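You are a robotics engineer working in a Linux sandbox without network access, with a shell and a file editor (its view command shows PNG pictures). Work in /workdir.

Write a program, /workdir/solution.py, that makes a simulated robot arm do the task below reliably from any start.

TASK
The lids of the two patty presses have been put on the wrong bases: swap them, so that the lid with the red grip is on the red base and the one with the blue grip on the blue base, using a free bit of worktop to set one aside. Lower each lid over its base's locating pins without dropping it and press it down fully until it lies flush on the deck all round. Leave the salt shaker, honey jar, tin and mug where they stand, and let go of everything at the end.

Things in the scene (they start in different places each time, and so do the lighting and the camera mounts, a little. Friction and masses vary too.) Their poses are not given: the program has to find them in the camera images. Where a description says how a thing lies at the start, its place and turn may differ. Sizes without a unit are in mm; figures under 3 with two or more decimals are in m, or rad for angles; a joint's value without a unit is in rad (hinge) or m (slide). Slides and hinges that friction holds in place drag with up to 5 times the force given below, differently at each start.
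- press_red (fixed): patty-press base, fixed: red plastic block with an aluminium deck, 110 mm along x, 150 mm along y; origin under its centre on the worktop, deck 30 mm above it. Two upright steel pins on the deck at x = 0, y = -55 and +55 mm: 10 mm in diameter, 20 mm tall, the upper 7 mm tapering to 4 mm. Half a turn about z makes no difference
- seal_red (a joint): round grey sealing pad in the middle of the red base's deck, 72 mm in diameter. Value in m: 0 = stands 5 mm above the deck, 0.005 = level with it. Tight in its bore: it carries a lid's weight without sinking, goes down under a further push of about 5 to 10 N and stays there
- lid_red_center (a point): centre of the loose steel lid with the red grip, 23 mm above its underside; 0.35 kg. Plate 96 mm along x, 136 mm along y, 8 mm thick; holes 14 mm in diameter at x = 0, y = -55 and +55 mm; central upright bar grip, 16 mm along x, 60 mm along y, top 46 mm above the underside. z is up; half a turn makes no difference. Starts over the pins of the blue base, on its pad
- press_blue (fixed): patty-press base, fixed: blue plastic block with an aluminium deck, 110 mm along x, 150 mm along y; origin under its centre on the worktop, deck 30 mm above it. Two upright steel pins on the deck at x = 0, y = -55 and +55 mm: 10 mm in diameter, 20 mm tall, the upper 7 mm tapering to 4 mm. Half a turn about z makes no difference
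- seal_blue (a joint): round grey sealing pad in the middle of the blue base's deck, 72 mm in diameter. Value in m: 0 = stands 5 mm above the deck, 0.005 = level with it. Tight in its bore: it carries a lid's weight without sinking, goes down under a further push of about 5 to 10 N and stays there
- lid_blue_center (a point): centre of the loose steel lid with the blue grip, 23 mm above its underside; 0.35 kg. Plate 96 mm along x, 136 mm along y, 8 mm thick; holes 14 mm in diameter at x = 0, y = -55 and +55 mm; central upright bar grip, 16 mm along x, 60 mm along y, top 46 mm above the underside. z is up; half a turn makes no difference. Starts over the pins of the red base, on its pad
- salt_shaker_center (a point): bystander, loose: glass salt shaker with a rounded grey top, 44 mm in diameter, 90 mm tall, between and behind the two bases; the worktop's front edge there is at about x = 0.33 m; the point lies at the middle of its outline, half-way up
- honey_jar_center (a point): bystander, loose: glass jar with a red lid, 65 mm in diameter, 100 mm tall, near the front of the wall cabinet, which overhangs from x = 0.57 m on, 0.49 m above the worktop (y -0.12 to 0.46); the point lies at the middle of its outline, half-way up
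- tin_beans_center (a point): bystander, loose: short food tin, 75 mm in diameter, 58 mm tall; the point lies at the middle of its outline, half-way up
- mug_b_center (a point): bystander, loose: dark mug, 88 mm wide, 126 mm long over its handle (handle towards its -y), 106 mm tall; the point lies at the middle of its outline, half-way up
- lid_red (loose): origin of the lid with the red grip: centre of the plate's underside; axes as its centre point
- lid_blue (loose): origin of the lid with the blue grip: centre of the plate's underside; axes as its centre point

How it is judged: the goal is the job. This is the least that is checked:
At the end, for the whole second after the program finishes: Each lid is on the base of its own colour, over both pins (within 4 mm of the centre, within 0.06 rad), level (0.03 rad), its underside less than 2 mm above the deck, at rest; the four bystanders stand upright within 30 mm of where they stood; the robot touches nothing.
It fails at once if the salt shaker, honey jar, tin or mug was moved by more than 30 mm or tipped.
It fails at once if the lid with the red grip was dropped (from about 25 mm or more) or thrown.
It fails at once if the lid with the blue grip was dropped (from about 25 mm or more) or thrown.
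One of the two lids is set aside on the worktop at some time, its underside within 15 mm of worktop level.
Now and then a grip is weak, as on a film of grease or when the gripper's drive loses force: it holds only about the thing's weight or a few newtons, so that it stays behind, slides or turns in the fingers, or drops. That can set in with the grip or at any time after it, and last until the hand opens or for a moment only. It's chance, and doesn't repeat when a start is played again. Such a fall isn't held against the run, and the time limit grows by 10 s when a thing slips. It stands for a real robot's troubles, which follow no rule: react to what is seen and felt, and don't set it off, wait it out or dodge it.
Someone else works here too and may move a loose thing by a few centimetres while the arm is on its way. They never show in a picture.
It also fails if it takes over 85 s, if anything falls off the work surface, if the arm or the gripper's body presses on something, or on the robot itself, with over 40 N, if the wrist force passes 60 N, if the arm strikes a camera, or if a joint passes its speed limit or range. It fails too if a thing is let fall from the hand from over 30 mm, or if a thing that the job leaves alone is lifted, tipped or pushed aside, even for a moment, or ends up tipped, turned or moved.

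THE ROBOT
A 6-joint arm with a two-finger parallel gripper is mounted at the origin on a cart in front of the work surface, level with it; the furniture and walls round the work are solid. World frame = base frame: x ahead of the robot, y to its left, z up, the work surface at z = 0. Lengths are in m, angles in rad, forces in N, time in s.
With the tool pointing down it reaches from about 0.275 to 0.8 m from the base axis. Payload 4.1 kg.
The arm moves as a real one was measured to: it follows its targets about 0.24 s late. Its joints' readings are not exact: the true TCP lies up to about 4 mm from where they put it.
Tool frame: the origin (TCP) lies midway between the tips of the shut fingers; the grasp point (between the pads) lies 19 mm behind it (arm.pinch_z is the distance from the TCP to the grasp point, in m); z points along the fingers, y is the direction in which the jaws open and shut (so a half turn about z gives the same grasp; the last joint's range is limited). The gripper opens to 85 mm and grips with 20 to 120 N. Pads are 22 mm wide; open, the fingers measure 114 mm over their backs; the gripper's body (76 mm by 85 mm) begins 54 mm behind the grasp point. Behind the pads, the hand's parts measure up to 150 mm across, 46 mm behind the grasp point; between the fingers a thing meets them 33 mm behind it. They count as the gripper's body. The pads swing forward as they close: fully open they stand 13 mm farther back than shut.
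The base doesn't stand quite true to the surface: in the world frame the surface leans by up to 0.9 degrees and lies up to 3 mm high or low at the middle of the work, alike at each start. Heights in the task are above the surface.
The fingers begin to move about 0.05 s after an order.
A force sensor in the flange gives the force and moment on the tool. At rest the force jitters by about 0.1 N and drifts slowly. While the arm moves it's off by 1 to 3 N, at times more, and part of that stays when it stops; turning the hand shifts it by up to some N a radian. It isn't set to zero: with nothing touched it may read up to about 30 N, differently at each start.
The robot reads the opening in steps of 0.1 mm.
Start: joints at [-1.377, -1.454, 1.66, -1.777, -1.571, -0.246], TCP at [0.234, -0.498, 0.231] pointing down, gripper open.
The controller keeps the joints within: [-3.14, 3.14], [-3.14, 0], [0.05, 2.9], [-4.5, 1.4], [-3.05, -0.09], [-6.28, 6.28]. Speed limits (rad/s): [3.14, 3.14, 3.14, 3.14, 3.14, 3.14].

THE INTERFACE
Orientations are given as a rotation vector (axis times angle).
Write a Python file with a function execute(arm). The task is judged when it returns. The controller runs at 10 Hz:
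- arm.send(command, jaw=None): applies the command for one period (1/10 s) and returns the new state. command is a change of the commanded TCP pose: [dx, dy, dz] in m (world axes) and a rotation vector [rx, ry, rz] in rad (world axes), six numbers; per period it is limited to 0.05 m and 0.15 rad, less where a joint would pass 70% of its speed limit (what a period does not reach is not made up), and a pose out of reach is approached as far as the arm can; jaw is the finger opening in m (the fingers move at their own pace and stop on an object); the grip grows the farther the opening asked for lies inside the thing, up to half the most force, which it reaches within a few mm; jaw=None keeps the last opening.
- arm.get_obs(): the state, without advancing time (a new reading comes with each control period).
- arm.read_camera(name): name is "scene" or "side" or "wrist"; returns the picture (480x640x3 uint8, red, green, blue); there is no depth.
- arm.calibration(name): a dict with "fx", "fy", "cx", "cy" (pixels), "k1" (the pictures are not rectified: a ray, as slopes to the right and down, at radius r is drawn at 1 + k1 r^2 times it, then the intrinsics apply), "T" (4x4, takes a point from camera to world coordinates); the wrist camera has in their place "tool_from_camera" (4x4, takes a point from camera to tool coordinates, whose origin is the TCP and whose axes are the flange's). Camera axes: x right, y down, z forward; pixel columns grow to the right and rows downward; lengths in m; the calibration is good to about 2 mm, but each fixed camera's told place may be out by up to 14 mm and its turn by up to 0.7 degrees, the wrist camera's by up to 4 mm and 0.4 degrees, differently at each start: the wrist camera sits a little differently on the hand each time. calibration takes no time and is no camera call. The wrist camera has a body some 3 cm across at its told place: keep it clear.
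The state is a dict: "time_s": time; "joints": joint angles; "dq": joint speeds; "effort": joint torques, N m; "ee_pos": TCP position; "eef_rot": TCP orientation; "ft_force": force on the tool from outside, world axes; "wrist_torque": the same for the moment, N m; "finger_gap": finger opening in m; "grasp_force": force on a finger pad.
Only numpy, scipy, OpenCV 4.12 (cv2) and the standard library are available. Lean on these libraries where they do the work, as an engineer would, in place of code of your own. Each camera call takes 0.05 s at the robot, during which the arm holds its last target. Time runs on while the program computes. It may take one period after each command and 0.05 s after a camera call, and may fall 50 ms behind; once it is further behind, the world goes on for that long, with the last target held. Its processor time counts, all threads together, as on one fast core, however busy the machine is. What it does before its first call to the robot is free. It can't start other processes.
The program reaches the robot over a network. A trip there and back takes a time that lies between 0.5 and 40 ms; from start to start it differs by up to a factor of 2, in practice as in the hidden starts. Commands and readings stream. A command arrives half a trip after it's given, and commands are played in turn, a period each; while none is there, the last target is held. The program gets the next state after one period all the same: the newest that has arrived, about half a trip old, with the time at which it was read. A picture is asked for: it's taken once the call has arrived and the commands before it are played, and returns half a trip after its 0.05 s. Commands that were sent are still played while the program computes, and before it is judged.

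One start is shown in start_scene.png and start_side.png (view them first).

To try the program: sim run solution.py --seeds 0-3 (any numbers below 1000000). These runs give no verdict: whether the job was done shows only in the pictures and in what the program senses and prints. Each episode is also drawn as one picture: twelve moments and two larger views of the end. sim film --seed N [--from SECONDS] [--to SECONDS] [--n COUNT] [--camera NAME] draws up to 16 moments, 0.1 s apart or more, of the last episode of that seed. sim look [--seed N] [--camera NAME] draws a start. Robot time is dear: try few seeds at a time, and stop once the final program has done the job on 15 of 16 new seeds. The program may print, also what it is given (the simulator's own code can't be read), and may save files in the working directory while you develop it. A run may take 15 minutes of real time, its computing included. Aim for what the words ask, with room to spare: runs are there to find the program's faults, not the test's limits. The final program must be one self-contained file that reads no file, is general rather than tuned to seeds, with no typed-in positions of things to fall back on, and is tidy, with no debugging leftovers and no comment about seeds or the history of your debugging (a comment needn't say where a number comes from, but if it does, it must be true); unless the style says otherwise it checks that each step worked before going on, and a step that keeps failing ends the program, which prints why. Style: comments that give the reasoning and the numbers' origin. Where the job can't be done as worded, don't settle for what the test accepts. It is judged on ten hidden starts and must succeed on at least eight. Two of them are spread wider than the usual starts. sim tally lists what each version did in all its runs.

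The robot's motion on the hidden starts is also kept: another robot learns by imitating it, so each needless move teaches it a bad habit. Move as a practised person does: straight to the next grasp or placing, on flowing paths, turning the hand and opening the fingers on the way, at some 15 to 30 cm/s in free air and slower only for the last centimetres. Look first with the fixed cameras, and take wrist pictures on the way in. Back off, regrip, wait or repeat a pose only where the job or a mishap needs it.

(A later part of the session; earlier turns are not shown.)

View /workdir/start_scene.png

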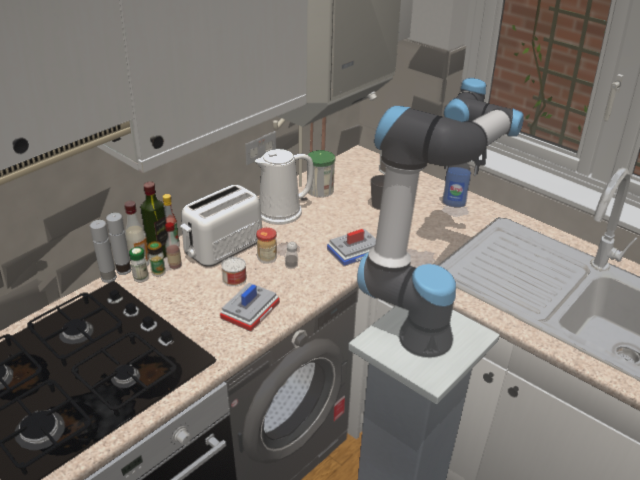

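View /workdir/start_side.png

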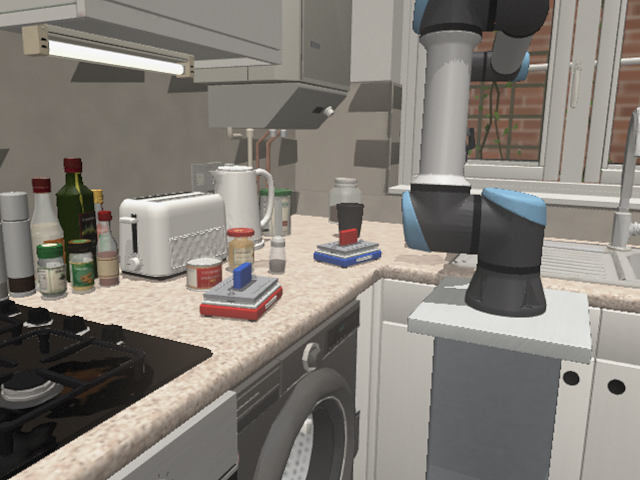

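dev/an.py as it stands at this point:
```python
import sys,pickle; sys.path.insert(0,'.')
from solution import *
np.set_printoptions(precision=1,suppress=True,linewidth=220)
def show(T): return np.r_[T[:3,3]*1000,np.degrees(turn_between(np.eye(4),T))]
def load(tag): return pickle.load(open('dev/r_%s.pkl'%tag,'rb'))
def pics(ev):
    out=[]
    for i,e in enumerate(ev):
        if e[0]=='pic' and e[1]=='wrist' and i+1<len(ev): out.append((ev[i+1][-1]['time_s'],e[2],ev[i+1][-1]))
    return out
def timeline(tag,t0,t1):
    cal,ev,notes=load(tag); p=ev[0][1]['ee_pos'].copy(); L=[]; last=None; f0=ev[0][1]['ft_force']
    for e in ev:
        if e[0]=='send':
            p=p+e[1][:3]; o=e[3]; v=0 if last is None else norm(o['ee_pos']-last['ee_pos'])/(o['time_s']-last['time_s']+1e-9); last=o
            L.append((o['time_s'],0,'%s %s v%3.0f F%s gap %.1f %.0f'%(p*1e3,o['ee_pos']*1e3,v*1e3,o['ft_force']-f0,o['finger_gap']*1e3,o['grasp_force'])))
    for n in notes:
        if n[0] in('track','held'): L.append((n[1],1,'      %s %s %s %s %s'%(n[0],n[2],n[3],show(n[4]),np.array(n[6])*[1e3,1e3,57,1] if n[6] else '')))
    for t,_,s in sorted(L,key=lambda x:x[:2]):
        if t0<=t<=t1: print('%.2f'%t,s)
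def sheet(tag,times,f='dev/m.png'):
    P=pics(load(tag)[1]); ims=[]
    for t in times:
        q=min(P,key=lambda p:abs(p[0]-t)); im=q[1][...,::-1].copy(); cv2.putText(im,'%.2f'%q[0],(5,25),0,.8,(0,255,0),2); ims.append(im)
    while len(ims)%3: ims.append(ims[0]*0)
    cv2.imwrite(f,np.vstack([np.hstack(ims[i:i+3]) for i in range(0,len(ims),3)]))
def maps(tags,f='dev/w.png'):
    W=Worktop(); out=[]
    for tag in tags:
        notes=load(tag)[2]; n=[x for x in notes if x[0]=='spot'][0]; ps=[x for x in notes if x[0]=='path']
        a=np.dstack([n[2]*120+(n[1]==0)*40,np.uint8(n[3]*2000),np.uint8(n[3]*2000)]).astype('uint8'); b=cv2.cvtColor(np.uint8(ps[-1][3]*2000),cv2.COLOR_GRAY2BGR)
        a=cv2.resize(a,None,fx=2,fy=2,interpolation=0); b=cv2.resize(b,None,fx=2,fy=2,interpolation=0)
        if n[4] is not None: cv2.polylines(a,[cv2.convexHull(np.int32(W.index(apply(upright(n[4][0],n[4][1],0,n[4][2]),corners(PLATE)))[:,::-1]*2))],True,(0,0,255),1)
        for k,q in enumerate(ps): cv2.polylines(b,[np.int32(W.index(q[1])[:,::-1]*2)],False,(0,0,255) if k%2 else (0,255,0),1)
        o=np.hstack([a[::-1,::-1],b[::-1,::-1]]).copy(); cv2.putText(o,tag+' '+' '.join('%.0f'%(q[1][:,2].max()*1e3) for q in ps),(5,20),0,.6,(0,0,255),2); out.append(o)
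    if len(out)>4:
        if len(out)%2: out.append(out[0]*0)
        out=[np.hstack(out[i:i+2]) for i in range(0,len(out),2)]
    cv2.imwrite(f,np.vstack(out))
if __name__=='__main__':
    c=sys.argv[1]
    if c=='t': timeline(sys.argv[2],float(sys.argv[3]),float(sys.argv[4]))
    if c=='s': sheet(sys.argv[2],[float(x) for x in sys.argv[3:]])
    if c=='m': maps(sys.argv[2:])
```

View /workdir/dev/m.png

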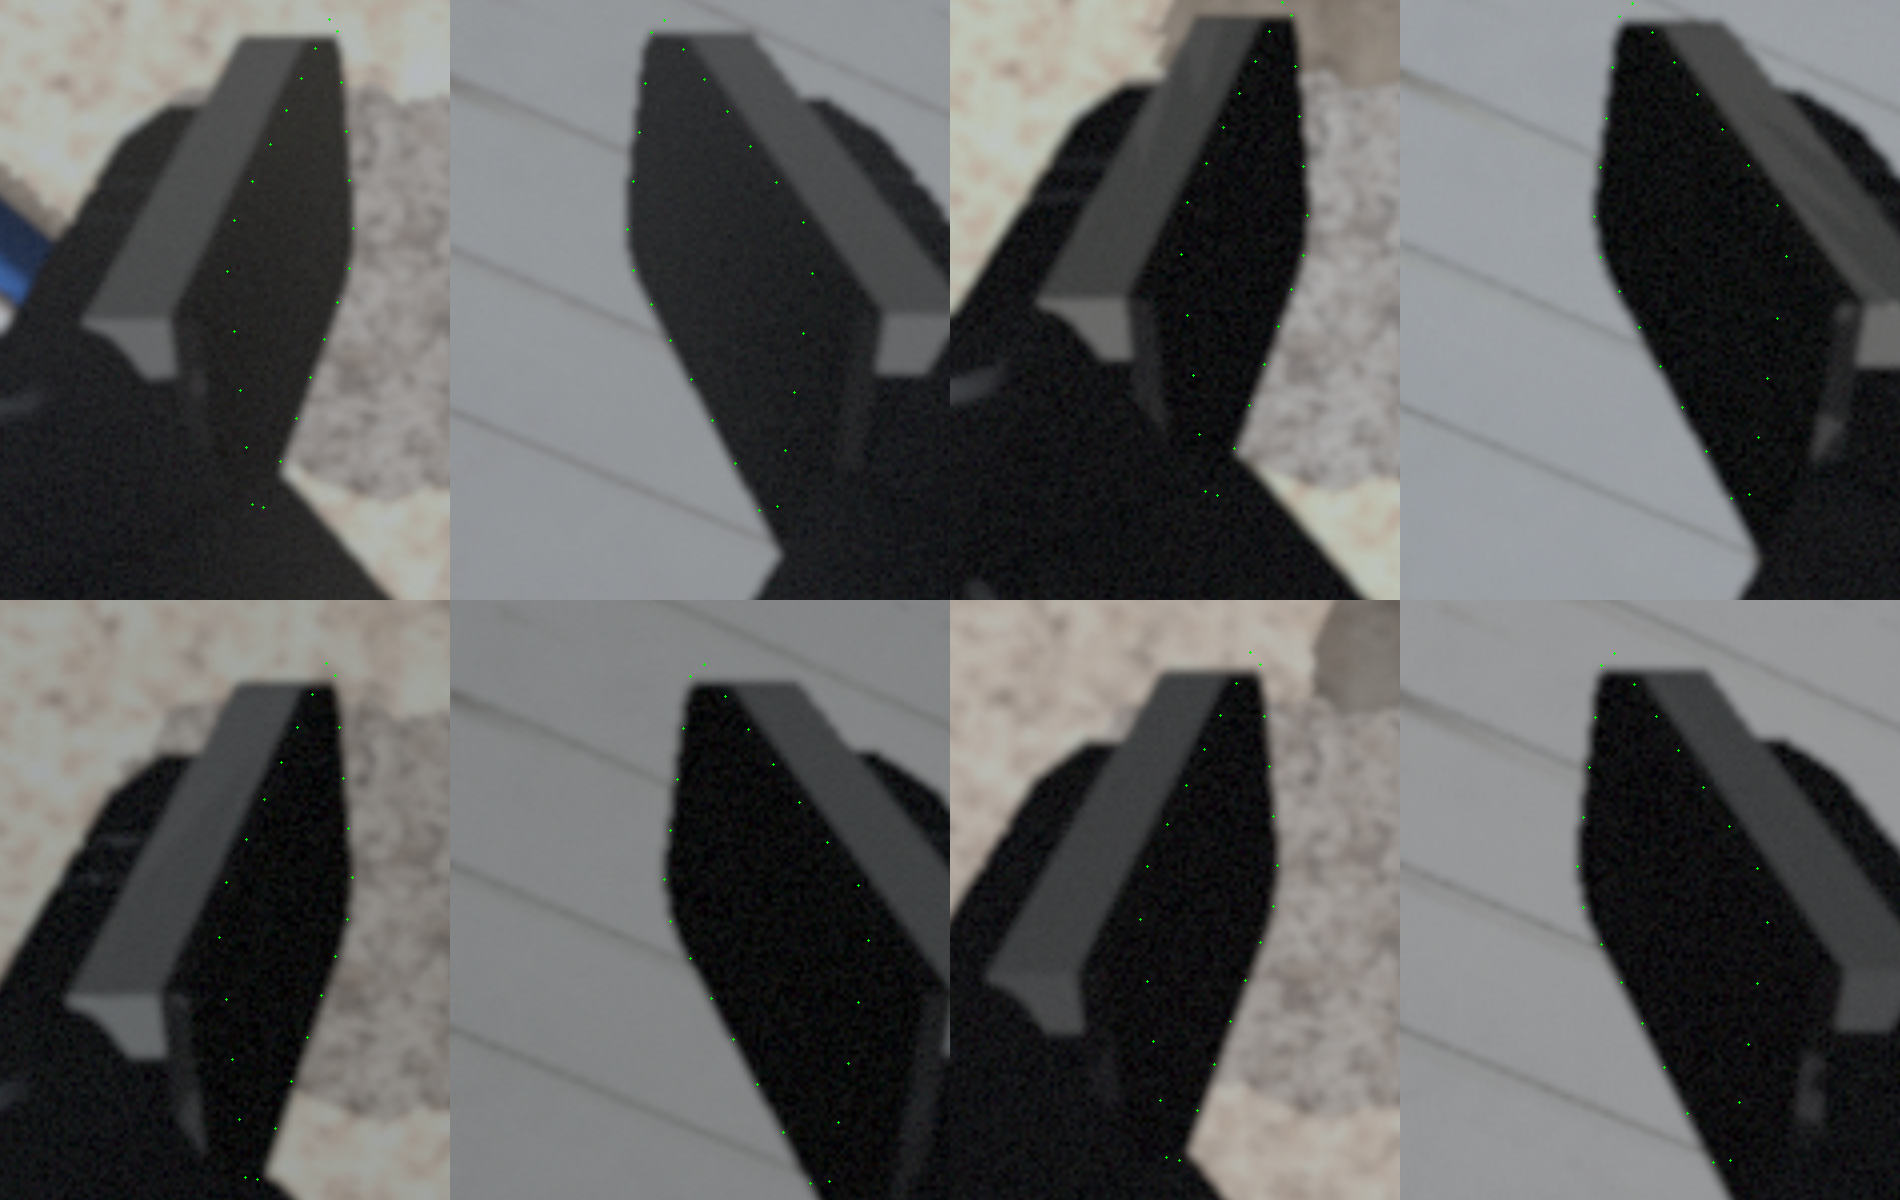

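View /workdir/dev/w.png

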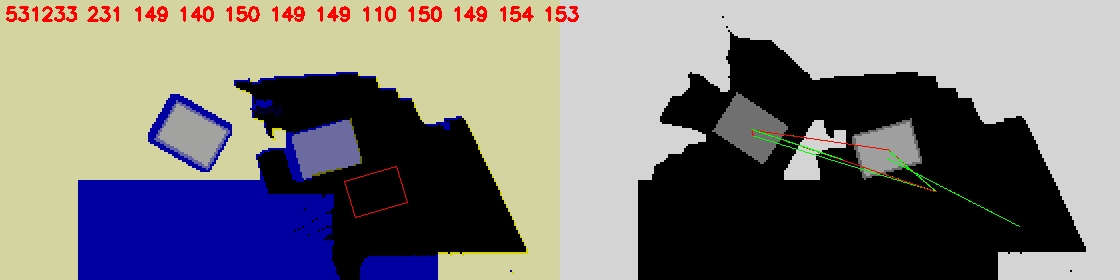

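```bash
cd /workdir; sed -i "s/and i+1<len(ev):/and i+1<len(ev) and ev[i+1][0]=='obs':/" dev/an.py; python3 dev/an.py s 531233 3.7 13.9 14.3 19 21.04 21.55 26.6 27 29.8
cat > dev/t7.py <<'E'
from an import *
tag=sys.argv[1]; cal,ev,notes=load(tag); first=[e for e in ev if e[0]=='pic'][0][2]; M=true_mount(first,cal['wrist'],.0854)
P={round(p[0],3):p for p in pics(ev)}
for n in notes:
    if n[0]=='held':
        t,im,o=P[round(n[1],3)]; v=View(im,cal['wrist'],M,np.eye(4),o['finger_gap']); T=inv(GRASP)@n[4]
        f=fit_lid(v,T,n[2],HELD_DOUBT); print('%.2f'%t,n[3],f.count,round(f.share,2),f.spread*1e3,show(GRASP@f.pose),[(len(r[0]),r[3]) for r in (find_edges(v,f.pose,b,n[2],[(f.pose,GRIP)] if b is not GRIP else [],3) for b in LID)])
E
python3 dev/t7.py 531233
```

View /workdir/dev/m.png

```text
3.68 True 106 0.77 [0.1 0.1 0.2] [ 0.2  0.2 -0.9 -0.1  0.2 -0. ] [(98, 100), (21, 21), (16, 16)]
4.10 True 104 0.76 [0.1 0.1 0.2] [ 0.2  0.2 -1.1 -0.2  0.1  0. ] [(99, 100), (21, 21), (16, 16)]
4.57 True 108 0.79 [0.1 0.1 0.2] [ 0.2  0.2 -1.  -0.2  0.1  0. ] [(97, 100), (21, 21), (16, 16)]
4.94 True 105 0.77 [0.1 0.1 0.2] [ 0.2  0.3 -1.   0.1  0.1  0. ] [(95, 100), (21, 21), (16, 16)]
5.31 True 97 0.71 [0.1 0.1 0.3] [ 0.2  0.3 -1.4 -0.3  0.   0.1] [(85, 100), (21, 21), (16, 16)]
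5.68 True 107 0.78 [0.1 0.1 0.2] [ 0.2  0.3 -1.2 -0.2  0.   0. ] [(97, 100), (21, 21), (16, 16)]
13.94 True 102 0.74 [0.1 0.1 0.2] [ 0.2  0.1 -0.9 -0.3  0.2  0.1] [(99, 100), (21, 21), (16, 16)]
14.32 False 78 0.57 [0.1 0.1 0.5] [ 0.2  0.1 -0.8 -0.2  0.2  0.1] [(78, 100), (21, 21), (16, 16)]
15.28 True 103 0.75 [0.1 0.1 0.2] [ 0.2  0.1 -0.8 -0.2  0.1  0. ] [(98, 100), (21, 21), (16, 16)]
15.66 True 100 0.73 [0.1 0.1 0.2] [ 0.2  0.1 -0.7 -0.2  0.1  0. ] [(98, 100), (21, 21), (16, 16)]
16.12 True 102 0.74 [0.1 0.1 0.2] [ 0.2  0.1 -0.7  0.   0.2  0.1] [(98, 100), (21, 21), (16, 16)]
16.59 True 103 0.75 [0.1 0.1 0.2] [ 0.2  0.1 -0.7  0.1  0.2  0.1] [(99, 100), (21, 21), (16, 16)]
17.07 True 102 0.74 [0.1 0.1 0.2] [ 0.2  0.1 -0.7 -0.3  0.1  0.1] [(94, 100), (21, 21), (16, 16)]
17.43 True 101 0.74 [0.1 0.1 0.3] [ 0.2  0.  -0.7 -0.2  0.2  0.1] [(93, 100), (21, 21), (16, 16)]
17.81 True 104 0.76 [0.1 0.1 0.2] [ 0.2  0.1 -0.8 -0.4  0.1  0. ] [(89, 100), (21, 21), (16, 16)]
18.18 True 108 0.79 [0.1 0.1 0.2] [ 0.2  0.1 -0.7 -0.2  0.2  0.1] [(98, 100), (21, 21), (16, 16)]
21.04 False 81 0.59 [0.1 0.1 0.3] [ 0.2 -0.  -0.3 -0.3  0.1  0. ] [(79, 100), (21, 21), (16, 16)]
21.32 True 85 0.62 [0.1 0.1 0.3] [ 0.1  0.  -0.6 -0.3  0.2  0.1] [(76, 100), (21, 21), (16, 16)]
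26.64 True 106 0.77 [0.1 0.1 0.2] [ 0.1  0.  -0.7 -0.1  0.2  0. ] [(99, 100), (21, 21), (16, 16)]
27.01 True 106 0.75 [0.1 0.1 0.2] [ 0.2  0.1 -5.2 -0.2  0.1  0.1] [(101, 102), (21, 21), (19, 19)]
27.98 True 104 0.73 [0.1 0.1 0.2] [ 0.2  0.  -5.2 -0.2  0.1  0.1] [(99, 102), (21, 21), (19, 19)]
28.35 True 107 0.75 [0.1 0.1 0.2] [ 0.2  0.1 -5.2 -0.1  0.1  0.1] [(99, 101), (21, 21), (19, 19)]
28.82 True 109 0.77 [0.1 0.1 0.2] [ 0.1  0.1 -5.3 -0.2  0.2  0.2] [(99, 102), (21, 21), (19, 19)]
29.29 True 93 0.66 [0.1 0.1 0.2] [ 0.2  0.  -5.1 -0.3  0.2  0.1] [(85, 101), (21, 21), (19, 19)]
29.76 False 78 0.55 [0.1 0.1 0.5] [ 0.1  0.1 -4.7  0.5  0.5  0.2] [(68, 101), (21, 21), (20, 20)]
30.93 True 86 0.61 [0.1 0.1 0.3] [ 0.1  0.1 -4.9  0.2  0.4  0.1] [(78, 100), (21, 21), (20, 20)]
31.30 True 86 0.61 [0.1 0.1 0.3] [ 0.1  0.  -5.1  0.   0.3  0.1] [(75, 101), (21, 21), (19, 19)]
31.77 True 104 0.74 [0.1 0.1 0.2] [ 0.2  0.1 -5.2  0.2  0.3  0.1] [(100, 101), (21, 21), (20, 20)]
32.14 True 105 0.74 [0.1 0.1 0.2] [ 0.2  0.1 -5.2  0.1  0.3  0.1] [(100, 101), (21, 21), (19, 19)]
32.51 True 106 0.75 [0.1 0.1 0.2] [ 0.2  0.1 -5.3 -0.1  0.2  0.1] [(100, 101), (21, 21), (19, 19)]
32.88 True 103 0.73 [0.1 0.1 0.2] [ 0.2  0.  -5.2 -0.1  0.2  0.1] [(99, 101), (21, 21), (19, 19)]
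35.55 True 99 0.7 [0.1 0.1 0.2] [-0.  -0.1 -5.1 -0.3  0.6  0.1] [(93, 101), (21, 21), (19, 19)]
```

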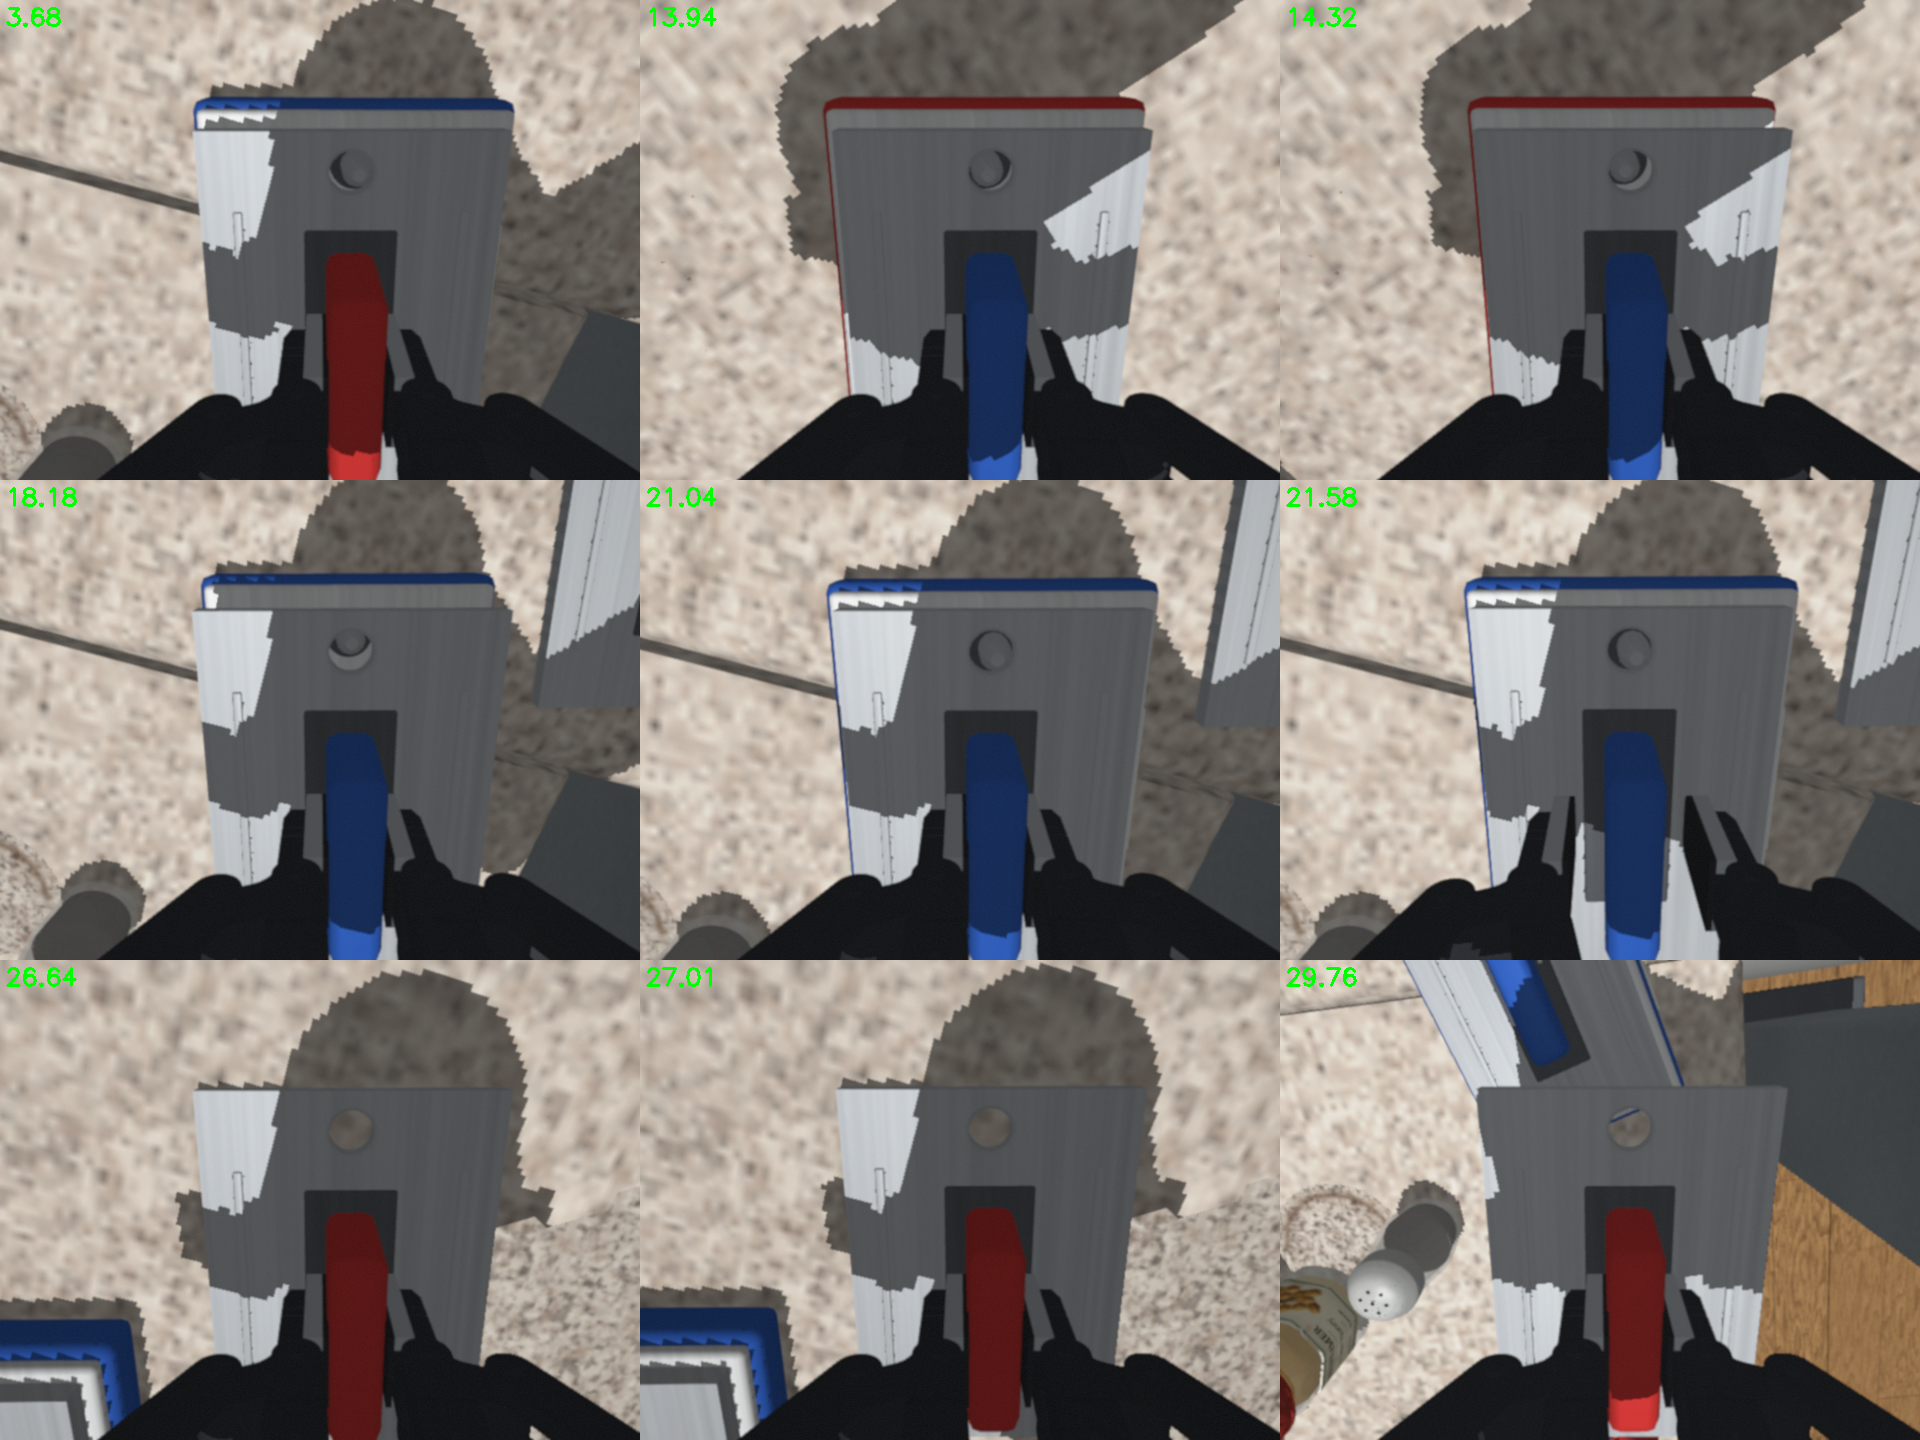

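```bash
cd /workdir; cat > dev/t8.py <<'E'
from an import *
rng=np.random.default_rng(0); G=[];B=[]
for tag in sys.argv[1:]:
  cal,ev,notes=load(tag); first=[e for e in ev if e[0]=='pic'][0][2]; M=true_mount(first,cal['wrist'],.0854)
  P={round(p[0],3):p for p in pics(ev)}
  for n in notes:
    if n[0] in('held','track') and n[3] and round(n[1],3) in P:
        t,im,o=P[round(n[1],3)]; held=n[0]=='held'; H=n[5]; v=View(im,cal['wrist'],H@M,H,o['finger_gap']); T=H@inv(GRASP)@n[4] if held else n[4]
        for k in range(8):
            if held: S=T@pose((0,rng.normal()*.002,rng.uniform(-.02,.02)),(rng.normal()*.12,0,0))
            else: S=T@pose(rng.normal(size=3)*[.006,.006,.004],(0,0,rng.normal()*.15))
            f=fit_lid(v,S,n[2],HELD_DOUBT if held else LEVEL_DOUBT); e=norm(apply(f.pose,corners(PLATE))-apply(T,corners(PLATE)),axis=1).max()
            (G if e<.002 else B).append((held,f.count,f.share*100,f.spread.max()*1e3,e*1e3))
G=np.array(G);B=np.array(B)
for h in (0,1):
    g=G[G[:,0]==h]; b=B[B[:,0]==h]; print(h,len(g),np.percentile(g[:,1:],[0,5,50],axis=0),len(b)); print(b[np.argsort(-b[:,2])][:25].T)
E
python3 dev/t8.py 531233
```

```text
0 75 [[124.   73.2   0.1   0.1]
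 [125.   75.    0.1   0.1]
 [163.   80.2   0.2   0.1]] 37
[[  0.    0.    0.    0.    0.    0.    0.    0.    0.    0.    0.    0.    0.    0.    0.    0.    0.    0.    0.    0.    0.    0.    0.    0.    0. ]
 [118.  128.  124.  123.   89.   99.   99.   95.   77.   64.   96.   57.   55.   46.   39.   38.   39.   48.   40.   39.   27.   27.   30.   29.   26. ]
 [ 72.   54.2  53.7  53.2  51.7  49.   48.8  46.8  43.   42.1  41.   33.9  26.8  25.4  22.9  22.4  21.5  21.4  17.9  16.7  16.5  13.4  13.2  12.9  12.5]
 [  0.4   0.4   0.4   0.4   0.3   0.7   0.7   0.3   0.6   0.9   0.6   1.6   0.4   0.8   0.4   0.6   1.3   0.6   0.7   0.9   1.4   0.8   0.8   0.9   0.9]
 [  2.7  11.5  11.4  11.3  10.6   2.7   8.4   7.9  14.8   7.9   7.    7.9   4.6   3.9   7.4   7.6  27.3   5.4  16.9  34.   19.8  20.8  17.4  27.7  16.9]]
1 220 [[ 71.   49.    0.2   0.1]
 [ 84.   60.3   0.2   0.1]
 [104.   74.5   0.2   0.1]] 12
[[ 1.   1.   1.   1.   1.   1.   1.   1.   1.   1.   1.   1. ]
 [72.  67.  64.  55.  39.  26.  27.  16.  11.   0.   0.   0. ]
 [49.3 45.9 44.8 36.7 35.8 22.  21.6 12.9  9.1  0.   0.   0. ]
 [ 0.3  0.3  0.2  0.2  0.7  0.5  0.4  0.6  0.8  5.   5.   5. ]
 [ 3.3  5.4  4.2  4.  25.5 11.8 21.9 14.7 19.1 23.5 43.1 29.3]]
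```

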